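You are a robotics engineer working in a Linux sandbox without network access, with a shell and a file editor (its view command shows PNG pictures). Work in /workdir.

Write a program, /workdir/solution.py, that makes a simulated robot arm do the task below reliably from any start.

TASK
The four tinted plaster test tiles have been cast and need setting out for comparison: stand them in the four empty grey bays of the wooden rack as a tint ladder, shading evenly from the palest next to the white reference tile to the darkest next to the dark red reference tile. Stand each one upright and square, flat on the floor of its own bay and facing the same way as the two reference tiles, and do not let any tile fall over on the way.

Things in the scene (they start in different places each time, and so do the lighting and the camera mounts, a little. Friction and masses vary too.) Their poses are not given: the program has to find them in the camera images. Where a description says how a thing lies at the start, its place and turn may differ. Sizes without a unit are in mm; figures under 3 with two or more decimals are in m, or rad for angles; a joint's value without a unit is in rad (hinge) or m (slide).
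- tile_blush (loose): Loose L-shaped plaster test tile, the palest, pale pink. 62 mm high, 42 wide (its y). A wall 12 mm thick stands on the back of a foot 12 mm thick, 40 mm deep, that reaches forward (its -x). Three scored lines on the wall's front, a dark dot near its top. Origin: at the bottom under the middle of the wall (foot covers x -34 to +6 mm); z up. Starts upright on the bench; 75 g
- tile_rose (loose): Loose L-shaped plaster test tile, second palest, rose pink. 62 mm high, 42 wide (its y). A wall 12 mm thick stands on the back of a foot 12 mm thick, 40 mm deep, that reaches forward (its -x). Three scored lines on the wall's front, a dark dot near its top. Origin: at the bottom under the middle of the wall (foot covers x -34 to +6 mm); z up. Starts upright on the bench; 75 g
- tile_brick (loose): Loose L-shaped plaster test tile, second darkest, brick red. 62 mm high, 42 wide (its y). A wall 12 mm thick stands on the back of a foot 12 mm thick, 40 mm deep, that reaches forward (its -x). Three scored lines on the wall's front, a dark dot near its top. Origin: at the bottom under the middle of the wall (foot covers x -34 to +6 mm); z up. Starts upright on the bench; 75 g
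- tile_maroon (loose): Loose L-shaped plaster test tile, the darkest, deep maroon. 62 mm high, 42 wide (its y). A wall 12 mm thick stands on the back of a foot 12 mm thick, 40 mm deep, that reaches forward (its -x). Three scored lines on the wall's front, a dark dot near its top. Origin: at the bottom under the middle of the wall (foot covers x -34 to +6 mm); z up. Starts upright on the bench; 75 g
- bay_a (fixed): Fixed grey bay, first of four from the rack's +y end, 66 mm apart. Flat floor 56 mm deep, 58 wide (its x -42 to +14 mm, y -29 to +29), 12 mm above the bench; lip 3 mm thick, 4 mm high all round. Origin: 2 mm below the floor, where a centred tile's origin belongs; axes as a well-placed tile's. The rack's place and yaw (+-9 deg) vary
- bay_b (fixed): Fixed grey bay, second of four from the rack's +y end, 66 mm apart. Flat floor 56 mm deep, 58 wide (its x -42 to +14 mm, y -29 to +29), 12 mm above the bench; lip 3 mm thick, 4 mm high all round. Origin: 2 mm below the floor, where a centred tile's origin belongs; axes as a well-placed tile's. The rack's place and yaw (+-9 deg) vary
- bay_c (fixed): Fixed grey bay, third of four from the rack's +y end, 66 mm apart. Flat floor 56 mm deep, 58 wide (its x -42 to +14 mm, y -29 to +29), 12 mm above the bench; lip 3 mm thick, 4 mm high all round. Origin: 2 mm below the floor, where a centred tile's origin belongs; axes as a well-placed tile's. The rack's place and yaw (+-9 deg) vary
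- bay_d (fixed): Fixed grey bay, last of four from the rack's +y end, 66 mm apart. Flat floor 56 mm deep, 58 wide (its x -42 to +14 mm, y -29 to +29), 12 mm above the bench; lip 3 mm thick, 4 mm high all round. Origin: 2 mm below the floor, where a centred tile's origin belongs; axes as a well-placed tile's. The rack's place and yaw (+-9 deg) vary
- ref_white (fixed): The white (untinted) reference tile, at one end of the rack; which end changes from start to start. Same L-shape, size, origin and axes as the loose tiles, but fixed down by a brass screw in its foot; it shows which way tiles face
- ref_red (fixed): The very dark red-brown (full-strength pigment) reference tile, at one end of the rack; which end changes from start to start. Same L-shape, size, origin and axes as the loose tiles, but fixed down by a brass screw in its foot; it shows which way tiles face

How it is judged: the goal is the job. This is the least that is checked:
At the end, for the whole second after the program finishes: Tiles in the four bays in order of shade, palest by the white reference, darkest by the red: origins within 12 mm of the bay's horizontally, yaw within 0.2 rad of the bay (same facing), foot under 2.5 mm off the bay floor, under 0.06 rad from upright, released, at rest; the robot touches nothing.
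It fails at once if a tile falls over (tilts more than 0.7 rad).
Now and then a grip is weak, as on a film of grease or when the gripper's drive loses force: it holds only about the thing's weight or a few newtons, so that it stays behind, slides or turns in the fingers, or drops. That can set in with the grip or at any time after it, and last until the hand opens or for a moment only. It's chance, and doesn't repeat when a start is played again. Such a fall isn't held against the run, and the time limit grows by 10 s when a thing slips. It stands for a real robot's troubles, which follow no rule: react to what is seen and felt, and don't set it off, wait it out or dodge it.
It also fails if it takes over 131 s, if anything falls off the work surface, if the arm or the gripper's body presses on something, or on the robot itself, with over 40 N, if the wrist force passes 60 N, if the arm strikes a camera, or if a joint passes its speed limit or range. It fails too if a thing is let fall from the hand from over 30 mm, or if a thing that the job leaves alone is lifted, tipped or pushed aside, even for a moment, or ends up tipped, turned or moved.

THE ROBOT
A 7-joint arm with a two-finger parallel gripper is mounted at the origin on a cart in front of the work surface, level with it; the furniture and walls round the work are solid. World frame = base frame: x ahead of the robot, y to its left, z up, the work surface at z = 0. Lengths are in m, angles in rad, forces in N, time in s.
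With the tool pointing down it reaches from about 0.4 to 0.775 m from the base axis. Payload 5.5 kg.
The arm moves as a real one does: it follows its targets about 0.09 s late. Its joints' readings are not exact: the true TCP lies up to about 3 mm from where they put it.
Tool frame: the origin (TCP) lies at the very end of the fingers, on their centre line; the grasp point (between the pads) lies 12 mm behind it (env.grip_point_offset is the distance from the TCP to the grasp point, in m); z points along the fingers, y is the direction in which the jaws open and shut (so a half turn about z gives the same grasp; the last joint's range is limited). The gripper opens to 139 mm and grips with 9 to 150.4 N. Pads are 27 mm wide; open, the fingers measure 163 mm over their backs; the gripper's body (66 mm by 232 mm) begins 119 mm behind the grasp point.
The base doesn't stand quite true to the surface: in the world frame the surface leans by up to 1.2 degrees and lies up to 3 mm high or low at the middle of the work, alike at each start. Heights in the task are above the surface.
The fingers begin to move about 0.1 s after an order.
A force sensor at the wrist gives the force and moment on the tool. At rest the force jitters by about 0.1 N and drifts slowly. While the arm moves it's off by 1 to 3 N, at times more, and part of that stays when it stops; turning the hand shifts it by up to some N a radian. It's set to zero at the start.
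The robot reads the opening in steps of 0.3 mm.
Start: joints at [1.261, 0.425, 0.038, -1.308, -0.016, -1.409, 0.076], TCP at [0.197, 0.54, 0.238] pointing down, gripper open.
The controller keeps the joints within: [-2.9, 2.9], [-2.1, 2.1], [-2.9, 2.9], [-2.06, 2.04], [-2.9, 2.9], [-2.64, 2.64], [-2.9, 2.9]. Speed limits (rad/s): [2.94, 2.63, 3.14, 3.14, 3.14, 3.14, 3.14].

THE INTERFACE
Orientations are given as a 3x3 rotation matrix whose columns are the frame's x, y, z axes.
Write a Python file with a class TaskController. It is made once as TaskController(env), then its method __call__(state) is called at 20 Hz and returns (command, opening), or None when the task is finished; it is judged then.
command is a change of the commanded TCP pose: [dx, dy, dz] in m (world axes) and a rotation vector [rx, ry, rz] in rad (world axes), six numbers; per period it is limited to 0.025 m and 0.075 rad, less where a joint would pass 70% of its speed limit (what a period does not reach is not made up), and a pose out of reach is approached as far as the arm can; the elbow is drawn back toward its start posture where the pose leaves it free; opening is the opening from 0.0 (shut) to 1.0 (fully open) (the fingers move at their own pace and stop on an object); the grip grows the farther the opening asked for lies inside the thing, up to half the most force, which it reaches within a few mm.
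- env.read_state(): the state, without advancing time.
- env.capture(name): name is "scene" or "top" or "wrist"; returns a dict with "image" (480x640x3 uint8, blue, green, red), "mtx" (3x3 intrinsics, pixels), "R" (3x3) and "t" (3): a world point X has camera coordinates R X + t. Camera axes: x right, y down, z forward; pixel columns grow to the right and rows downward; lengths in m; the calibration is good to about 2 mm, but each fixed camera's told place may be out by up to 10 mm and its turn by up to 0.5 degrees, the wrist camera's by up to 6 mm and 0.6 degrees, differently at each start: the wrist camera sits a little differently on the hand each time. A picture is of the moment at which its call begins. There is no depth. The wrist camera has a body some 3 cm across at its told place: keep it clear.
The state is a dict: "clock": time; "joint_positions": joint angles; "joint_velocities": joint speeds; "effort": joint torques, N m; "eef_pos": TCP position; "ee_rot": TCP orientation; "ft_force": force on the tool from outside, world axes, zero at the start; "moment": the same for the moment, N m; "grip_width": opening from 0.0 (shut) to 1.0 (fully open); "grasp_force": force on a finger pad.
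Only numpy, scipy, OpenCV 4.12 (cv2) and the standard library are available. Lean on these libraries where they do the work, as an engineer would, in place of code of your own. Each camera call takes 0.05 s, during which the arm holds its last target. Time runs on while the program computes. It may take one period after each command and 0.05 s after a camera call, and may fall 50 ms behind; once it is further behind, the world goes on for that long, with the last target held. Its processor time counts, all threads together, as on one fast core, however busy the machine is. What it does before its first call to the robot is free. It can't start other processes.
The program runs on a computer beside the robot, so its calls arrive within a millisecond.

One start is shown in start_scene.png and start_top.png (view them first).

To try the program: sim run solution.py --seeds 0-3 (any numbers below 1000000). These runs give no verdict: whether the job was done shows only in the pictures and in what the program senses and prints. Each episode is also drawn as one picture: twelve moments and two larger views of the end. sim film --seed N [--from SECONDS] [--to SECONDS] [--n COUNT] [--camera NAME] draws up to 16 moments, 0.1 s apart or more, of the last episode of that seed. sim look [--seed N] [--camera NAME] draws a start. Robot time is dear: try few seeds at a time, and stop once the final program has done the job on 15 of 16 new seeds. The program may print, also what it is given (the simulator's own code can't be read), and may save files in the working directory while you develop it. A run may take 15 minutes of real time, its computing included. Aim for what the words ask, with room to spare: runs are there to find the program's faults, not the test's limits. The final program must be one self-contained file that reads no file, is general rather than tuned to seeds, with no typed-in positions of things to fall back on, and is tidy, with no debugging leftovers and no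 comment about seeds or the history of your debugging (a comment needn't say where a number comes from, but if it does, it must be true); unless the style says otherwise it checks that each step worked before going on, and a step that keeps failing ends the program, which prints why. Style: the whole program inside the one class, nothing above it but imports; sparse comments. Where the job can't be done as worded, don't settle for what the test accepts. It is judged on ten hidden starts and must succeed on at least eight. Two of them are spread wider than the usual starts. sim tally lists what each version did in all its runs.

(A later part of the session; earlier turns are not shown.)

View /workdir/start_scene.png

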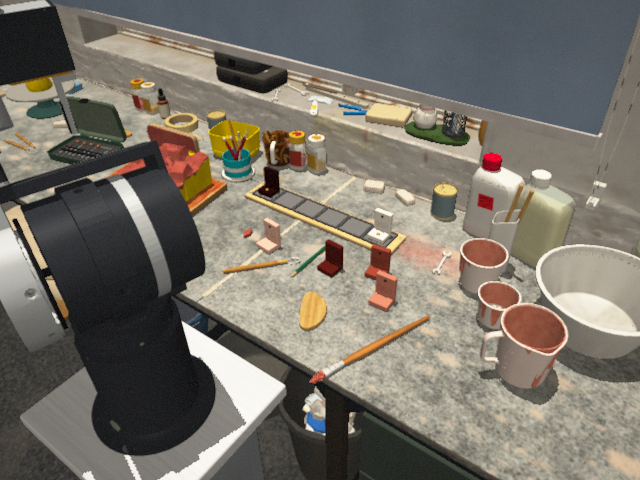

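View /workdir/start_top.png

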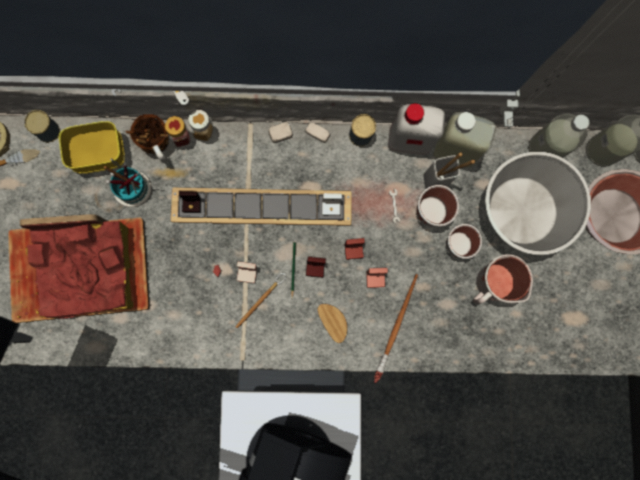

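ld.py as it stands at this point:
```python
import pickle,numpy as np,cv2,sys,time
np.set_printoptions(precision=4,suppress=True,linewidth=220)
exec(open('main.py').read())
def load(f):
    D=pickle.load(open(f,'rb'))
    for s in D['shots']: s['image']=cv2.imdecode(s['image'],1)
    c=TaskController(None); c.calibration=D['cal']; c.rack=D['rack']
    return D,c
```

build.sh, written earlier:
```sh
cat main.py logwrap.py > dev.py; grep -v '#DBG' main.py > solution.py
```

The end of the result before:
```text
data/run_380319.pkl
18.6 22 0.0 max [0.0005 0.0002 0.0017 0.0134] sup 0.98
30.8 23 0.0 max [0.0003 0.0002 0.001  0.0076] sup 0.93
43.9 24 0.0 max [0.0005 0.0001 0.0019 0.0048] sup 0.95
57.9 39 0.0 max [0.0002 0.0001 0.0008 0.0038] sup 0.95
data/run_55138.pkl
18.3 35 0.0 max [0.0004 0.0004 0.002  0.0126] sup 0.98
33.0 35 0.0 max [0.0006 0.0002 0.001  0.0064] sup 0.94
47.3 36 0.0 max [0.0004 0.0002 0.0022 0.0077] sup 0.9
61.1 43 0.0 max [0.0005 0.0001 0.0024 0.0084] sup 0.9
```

```bash
cd /workdir; sed -i 's/\[0.004, 0.007, 0.12\]).any() or support < 0.55/[0.0025, 0.005, 0.07]).any() or support < 0.7/' main.py; sh build.sh; sim run dev.py --seeds 13,21,25,18,20,7 > out1.txt; grep -v -e ' pre ' -e ' route ' out1.txt | awk '/cand/{n++; if(n>6)next} /rack/{n=0} {print}' | cut -c1-230
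```

```text
seed 13: ran (81.9 s, 3.6 s of it while the program computed)
  peaks (forces smoothed over 0.04 s; joint_speed as a share of its limit): {'wrist_N': 21.04, 'joint_speed': 0.38}
  printed:
       rack [ 0.5372  0.0689  0.      0.      0.     -0.068 ] [ 0.5481  0.0744  0.      0.      0.     -0.0742] 0.39304187119269685 [(array([ 0.0005,  0.0003,  0.    ,  0.    ,  0.    , -0.0109]), np.float64(0.36793567862691756)),
       cand [ 0.494 -0.279  0.     0.     0.     6.106] 0.525 [120. 133. 199.]
       cand [0.416 0.177 0.    0.    0.    0.646] 0.417 [168. 183. 233.]
       cand [ 0.44  -0.191  0.     0.     0.     6.12 ] 0.367 [211. 220. 245.]
       cand [0.406 0.26  0.    0.    0.    6.044] 0.33 [ 54.  58. 112.]
       cand [ 0.494 -0.28   0.     0.     0.     9.264] 0.32 [145. 155. 196.]
       cand [ 0.455 -0.272  0.     0.     0.     2.958] 0.275 [119. 131. 186.]
       colour [ 0.494 -0.279  0.     0.     0.     6.104] [[75.0, 85.0, 145.5]] 138.0 0.67
       colour [0.416 0.177 0.    0.    0.    0.65 ] [[121.5, 137.5, 195.5]] 194.0 0.79
       colour [ 0.44  -0.191  0.     0.     0.     6.122] [[179.0, 194.0, 215.0]] 229.0 0.9
       colour [0.406 0.26  0.    0.    0.    6.042] [[41.0, 44.5, 81.5]] 72.0 0.55
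       WEAK at grip 18.4833 1.9849373772740364 0.30335255948089407
       lowered True True [ 0.5368  0.1024  0.0346 -0.0002 -0.0315 -0.0681] 25.5833
       seated [-0.0005  0.0011  0.      0.      0.     -0.002 ] 0.45830735706147696
       WEAK at grip 32.3333 7.255650982260704 0.30335255948089407
       lowered True True [ 0.5278 -0.0295  0.034  -0.0006 -0.1015 -0.0679] 42.4333
       seated [0.0003 0.0009 0.     0.     0.     0.001 ] 0.43530689586292615
       WEAK at grip 48.9833 9.756247401237488 0.3015140591204038
       lowered True True [ 0.5412  0.1682  0.0356 -0.0001 -0.0914 -0.068 ] 60.3333
       seated [-0.      0.0013  0.      0.      0.     -0.0013] 0.38625140417189824
       lowered True True [ 0.5322  0.0365  0.0356 -0.0001 -0.1714 -0.0681] 78.1833
       seated [-0.0001  0.0011  0.      0.      0.      0.0031] 0.4670742259306066
    All four tiles stand in their bays.
    data/run_180435.pkl
seed 21: stopped at 58.63 s: the force at the wrist passed 60 N (58.63 s, 5.01 s of it while the program computed)
  peaks (forces smoothed over 0.04 s; joint_speed as a share of its limit): {'wrist_N': 63.56, 'joint_speed': 0.38}
  printed:
       rack [ 0.5556  0.003   0.      0.      0.     -0.122 ] [ 0.567   0.0122  0.      0.      0.     -0.1279] 0.43227037143357944 [(array([ 0.0004, -0.0002, -0.    ,  0.    ,  0.    , -0.01  ]), np.float64(0.37548833057798187)),
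       cand [0.496 0.243 0.    0.    0.    5.723] 0.449 [100. 115. 196.]
       cand [ 0.433 -0.183  0.     0.     0.     5.987] 0.436 [161. 179. 236.]
       cand [ 0.432 -0.041  0.     0.     0.     0.025] 0.368 [ 42.  47. 104.]
       cand [0.452 0.114 0.    0.    0.    0.018] 0.345 [176. 186. 207.]
       cand [ 0.433 -0.183  0.     0.     0.     9.144] 0.235 [169. 176. 176.]
       cand [0.497 0.243 0.    0.    0.    8.91 ] 0.203 [172. 176. 178.]
       colour [0.496 0.243 0.    0.    0.    5.719] [[65.0, 74.0, 137.0]] 129.5 0.6
       colour [ 0.433 -0.183  0.     0.     0.     5.989] [[120.0, 135.0, 198.0]] 185.5 0.75
       colour [ 0.432 -0.041  0.     0.     0.     0.022] [[44.0, 47.0, 86.0]] 58.0 0.44
       colour [0.452 0.114 0.    0.    0.    0.017] [[170.0, 183.0, 199.0]] 234.0 0.89
       lowered True True [ 0.5649  0.102   0.035  -0.0001 -0.0613 -0.1221] 23.4833
       seated [-0.0009  0.0012 -0.      0.      0.      0.0382] 0.4000007227847451
       WEAK at grip 30.325 25.976820588111877 0.3015140591204038
       LOST 34.375 75.18696427345276 [ 0.5262 -0.0867  0.023   0.      0.     -0.0987] [-0.0012  0.     -0.0044  0.      0.0756  0.      1.0588] [ 1.705  -2.0801 -0.152 ]
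       lowered False True [ 0.5045 -0.0765  0.0383  0.0001  0.0081 -0.0741] 36.025
       relocate [ 0.5045 -0.0765  0.0163  0.      0.     -0.0741] [ 0.4964 -0.077   0.0346 -0.0029  0.0415 -0.1207] 0.35148740022078806
       WEAK at grip 44.75 0.0 0.2445205479452055
       WEAK at grip 46.35 0.0 0.2445205479452055
       WEAK at grip 47.95 0.0 0.2445205479452055
       relocate [ 0.4968 -0.0777  0.0346 -0.0029  0.0415 -0.1446] [ 0.4961 -0.0746  0.0268 -0.0389  0.029  -0.1176] 0.34080132906017385
seed 25: ran (16.1 s, 3.6 s of it while the program computed)
  peaks (forces smoothed over 0.04 s; joint_speed as a share of its limit): {'wrist_N': 2.37, 'joint_speed': 0.38}
  printed:
       rack [ 0.6611 -0.0165  0.      0.      0.     -0.0363] [ 0.6509 -0.0192  0.      0.      0.     -0.0406] 0.3438133463669623 [(array([ 0.001 ,  0.0004, -0.    ,  0.    ,  0.    , -0.0249]), np.float64(0.3200548106226428)), (
       cand [ 0.506 -0.148  0.     0.     0.    -0.099] 0.451 [ 97. 111. 161.]
       cand [ 0.549 -0.026  0.     0.     0.     6.125] 0.424 [137. 148. 177.]
       cand [ 0.506 -0.148  0.     0.     0.     3.052] 0.296 [147. 158. 169.]
       cand [ 0.549 -0.027  0.     0.     0.     9.262] 0.264 [140. 145. 144.]
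       cand [ 0.467 -0.144  0.     0.     0.     3.048] 0.239 [ 96. 110. 160.]
       cand [ 0.539 -0.347  0.     0.     0.     6.433] 0.208 [74. 77. 78.]
    Stopped: only 3 of the four tiles were found
    data/run_301235.pkl
seed 18: ran (72.18 s, 3.58 s of it while the program computed)
  peaks (forces smoothed over 0.04 s; joint_speed as a share of its limit): {'wrist_N': 14.09, 'joint_speed': 0.5}
  printed:
       rack [ 0.6355  0.0427  0.      0.      0.     -0.1225] [ 0.6382  0.0505  0.      0.      0.     -0.1284] 0.40532635406452505 [(array([ 0.0009,  0.0009,  0.    ,  0.    ,  0.    , -0.008 ]), np.float64(0.4028167226607121)), 
       cand [0.532 0.167 0.    0.    0.    5.778] 0.408 [ 69.  81. 140.]
       cand [0.504 0.022 0.    0.    0.    0.142] 0.388 [46. 50. 98.]
       cand [ 0.466 -0.181  0.     0.     0.     6.073] 0.358 [181. 195. 224.]
       cand [ 0.573 -0.228  0.     0.     0.     0.486] 0.327 [109. 124. 172.]
       cand [0.532 0.167 0.    0.    0.    8.93 ] 0.247 [108. 115. 136.]
       cand [0.525 0.187 0.    0.    0.    1.082] 0.235 [ 70.  82. 136.]
       colour [0.532 0.167 0.    0.    0.    5.778] [[54.5, 65.5, 130.5]] 129.5 0.55
       colour [0.504 0.022 0.    0.    0.    0.136] [[31.0, 35.0, 77.0]] 83.0 0.48
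       colour [ 0.466 -0.181  0.     0.     0.     6.073] [[158.0, 175.5, 214.0]] 219.5 0.86
       colour [ 0.573 -0.228  0.     0.     0.     0.483] [[96.5, 114.0, 179.0]] 171.0 0.71
       lowered True True [ 0.6374  0.0762  0.0345  0.     -0.1724 -0.1226] 24.1333
       seated [ 0.001   0.0008 -0.      0.      0.     -0.0004] 0.4040184020996094
       lowered True True [ 0.6449  0.1417  0.0347 -0.0001 -0.1414 -0.1226] 36.9917
       seated [-0.0004  0.0008  0.      0.      0.      0.0091] 0.35969453976478105
       WEAK at grip 44.2917 7.780361920595169 0.3015140591204038
       lowered True True [ 0.6208 -0.0549  0.0348 -0.0002 -0.1315 -0.1226] 52.4417
       seated [ 0.0005  0.0008 -0.      0.      0.      0.0012] 0.3462897406684028
       WEAK at grip 59.0417 13.669361919164658 0.3015140591204038
       lowered True True [ 0.6288  0.0107  0.035  -0.0001 -0.1714 -0.1226] 68.5417
       seated [-0.      0.0009 -0.      0.      0.     -0.001 ] 0.40441776793680073
    All four tiles stand in their bays.
    data/run_185501.pkl
seed 20: ran (14.97 s, 2.73 s of it while the program computed)
  peaks (forces smoothed over 0.04 s; joint_speed as a share of its limit): {'wrist_N': 2.36, 'joint_speed': 0.38}
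  printed:
       rack [ 0.6311  0.0769 -0.      0.      0.      0.0097] [ 0.6303  0.065  -0.      0.      0.      0.0071] 0.37222505316034066 [(array([ 0.0007, -0.0029, -0.    ,  0.    ,  0.    , -0.0078]), np.float64(0.39820466676262867)),
       cand [0.511 0.23  0.    0.    0.    0.089] 0.458 [ 78.  91. 161.]
       cand [ 0.426 -0.11   0.     0.     0.     0.335] 0.403 [138. 154. 206.]
       cand [0.402 0.185 0.    0.    0.    0.285] 0.355 [177. 189. 218.]
       cand [ 0.511  0.23  -0.     0.     0.     3.229] 0.223 [144. 148. 154.]
       cand [0.472 0.226 0.    0.    0.    3.242] 0.21 [ 78.  91. 160.]
       cand [ 0.426 -0.11   0.     0.     0.     3.457] 0.198 [138. 147. 148.]
    Stopped: only 3 of the four tiles were found
    data/run_204093.pkl
seed 7: ran (71.88 s, 2.93 s of it while the program computed)
  peaks (forces smoothed over 0.04 s; joint_speed as a share of its limit): {'wrist_N': 9.71, 'joint_speed': 0.38}
  printed:
       rack [ 0.6429  0.0312  0.      0.      0.     -0.0789] [ 0.6479  0.0313  0.      0.      0.     -0.0777] 0.4381662845942021 [(array([ 0.0007,  0.0001, -0.    ,  0.    ,  0.    , -0.0075]), np.float64(0.3796232964998352)), (
       cand [ 0.496 -0.294  0.     0.     0.    -0.045] 0.542 [ 50.  56. 123.]
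       cand [ 0.49   0.238  0.     0.     0.    -0.057] 0.482 [ 73.  85. 149.]
       cand [ 0.541  0.016 -0.     0.     0.     6.12 ] 0.465 [134. 148. 194.]
       cand [ 0.515 -0.086  0.     0.     0.     6.153] 0.391 [190. 200. 220.]
       cand [ 0.496 -0.293  0.     0.     0.     3.085] 0.321 [178. 185. 188.]
       cand [0.49  0.238 0.    0.    0.    3.101] 0.268 [148. 151. 154.]
       colour [ 0.496 -0.294  0.     0.     0.    -0.047] [[27.0, 30.0, 70.5]] 56.0 0.46
       colour [ 0.49   0.238  0.     0.     0.    -0.057] [[58.0, 67.0, 131.5]] 94.0 0.59
       colour [ 0.541  0.016 -0.     0.     0.     6.12 ] [[109.0, 125.0, 169.5]] 189.0 0.75
       colour [ 0.515 -0.086  0.     0.     0.     6.149] [[162.0, 176.0, 175.0]] 216.0 0.91
       lowered True True [ 0.6428  0.0646  0.0345 -0.0001 -0.1715 -0.079 ] 22.9417
       seated [0.0008 0.001  0.     0.     0.     0.0029] 0.48798686579654094
       lowered True True [ 0.6481  0.1304  0.0348 -0.0002 -0.1716 -0.079 ] 36.9917
       seated [ 0.0005  0.001  -0.      0.      0.      0.0113] 0.4096246267619886
       lowered True True [ 0.6325 -0.067   0.0349 -0.0002 -0.1716 -0.079 ] 52.2417
       seated [ 0.0001  0.0006 -0.      0.      0.      0.0167] 0.44417938433195414
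       lowered True True [ 0.6378 -0.0012  0.034   0.0003 -0.1706 -0.0789] 68.1417
       seated [0.0002 0.0007 0.     0.     0.     0.0007] 0.48280926754600123
    All four tiles stand in their bays.
    data/run_196166.pkl
seed 7 drawn, picture: /workdir/pics/film_13_7.png
seed 13 drawn, picture: /workdir/pics/film_13_13.png
seed 18 drawn, picture: /workdir/pics/film_13_18.png
seed 20 drawn, picture: /workdir/pics/film_13_20.png
seed 21 drawn, picture: /workdir/pics/film_13_21.png
seed 25 drawn, picture: /workdir/pics/film_13_25.png
6 run
```

```bash
cd /workdir; sim film --seed 21 --from 33.4 --to 38 --n 12 --camera wrist; sim film --seed 21 --from 33.8 --to 58.6 --n 4; cat > sv.py <<'E'
from ld import *
ims=[]
for f in sys.argv[1:]:
    D,c=load(f); ims+=[s['image'][:330] for s in D['shots'][1:7]]
cv2.imwrite('m.png',np.vstack([np.hstack(ims[i:i+3]) for i in range(0,len(ims),3)]))
E
python3 sv.py data/run_301235.pkl data/run_204093.pkl; ls -t pics | head -3
```

View /workdir/m.png

View /workdir/pics/film_13_21.png

```text
picture: /workdir/pics/part_2_21.png
picture: /workdir/pics/part_3_21.png
part_3_21.png
part_2_21.png
film_13_25.png
```

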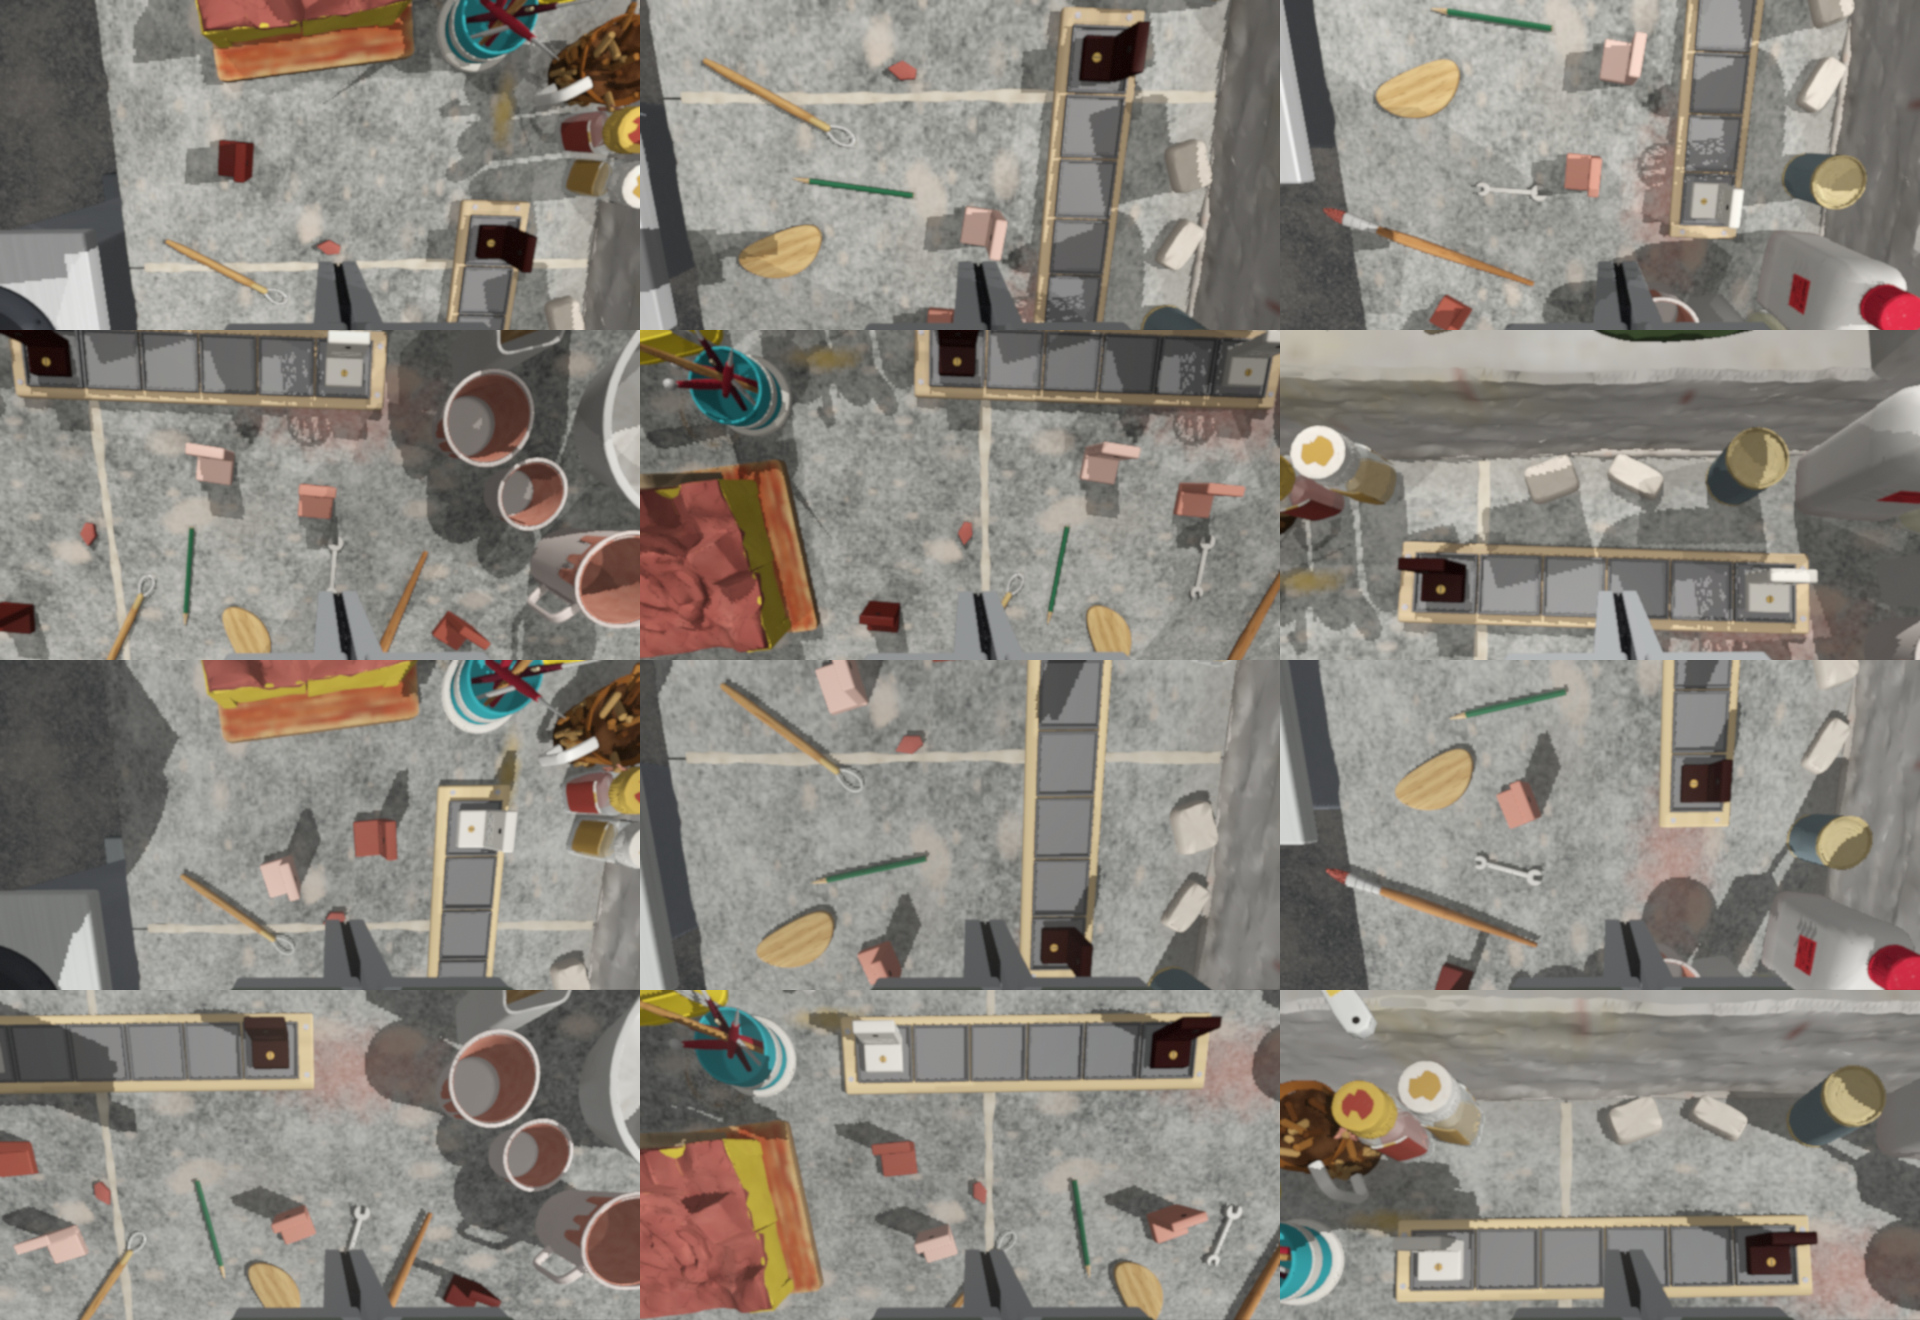

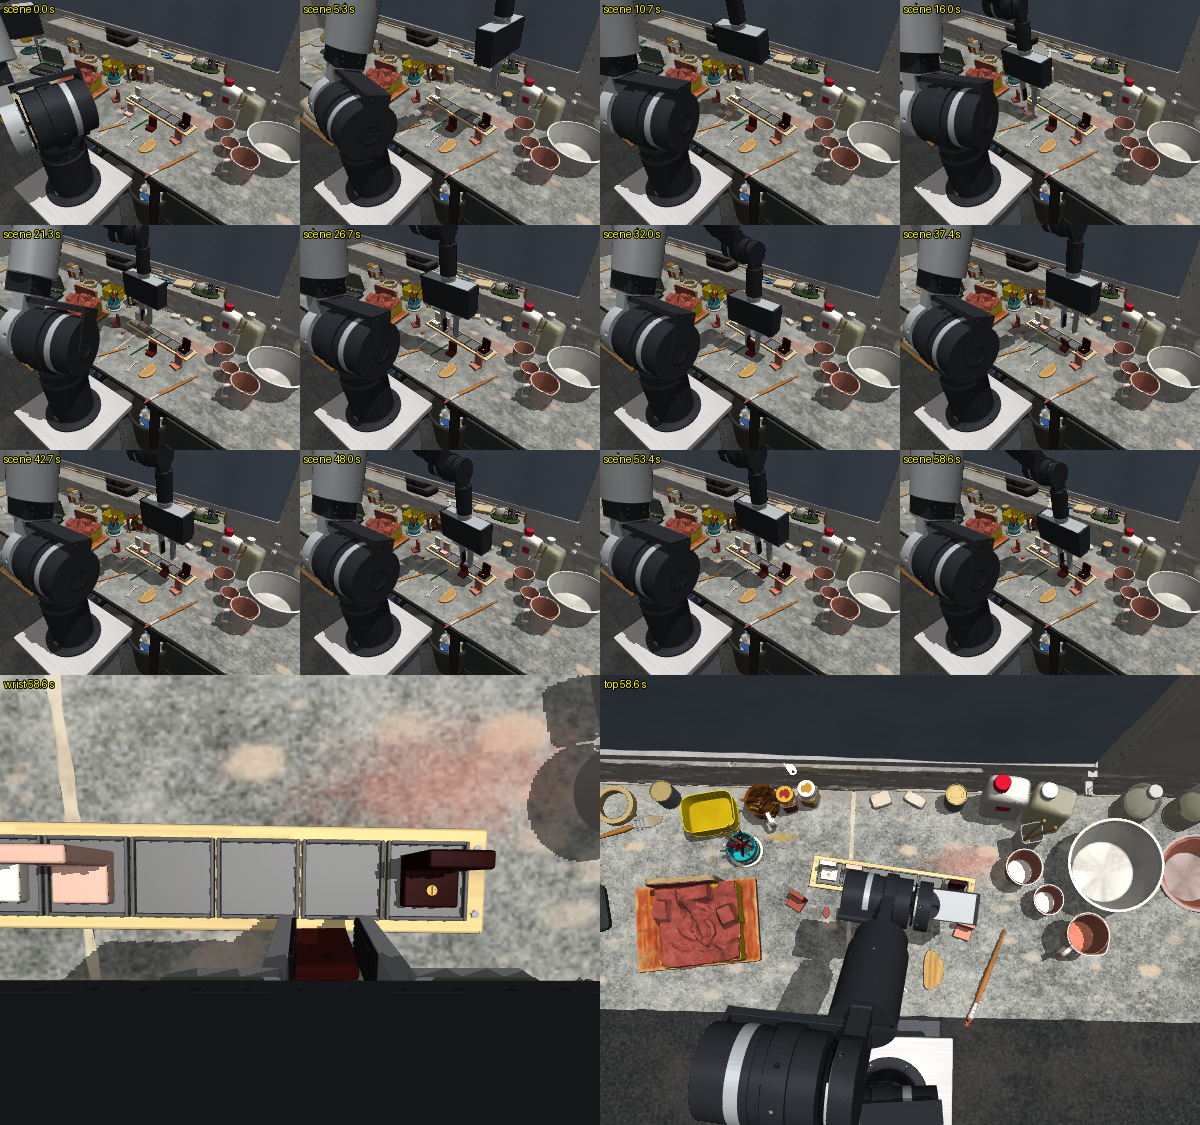

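View /workdir/pics/part_2_21.png

View /workdir/pics/part_3_21.png

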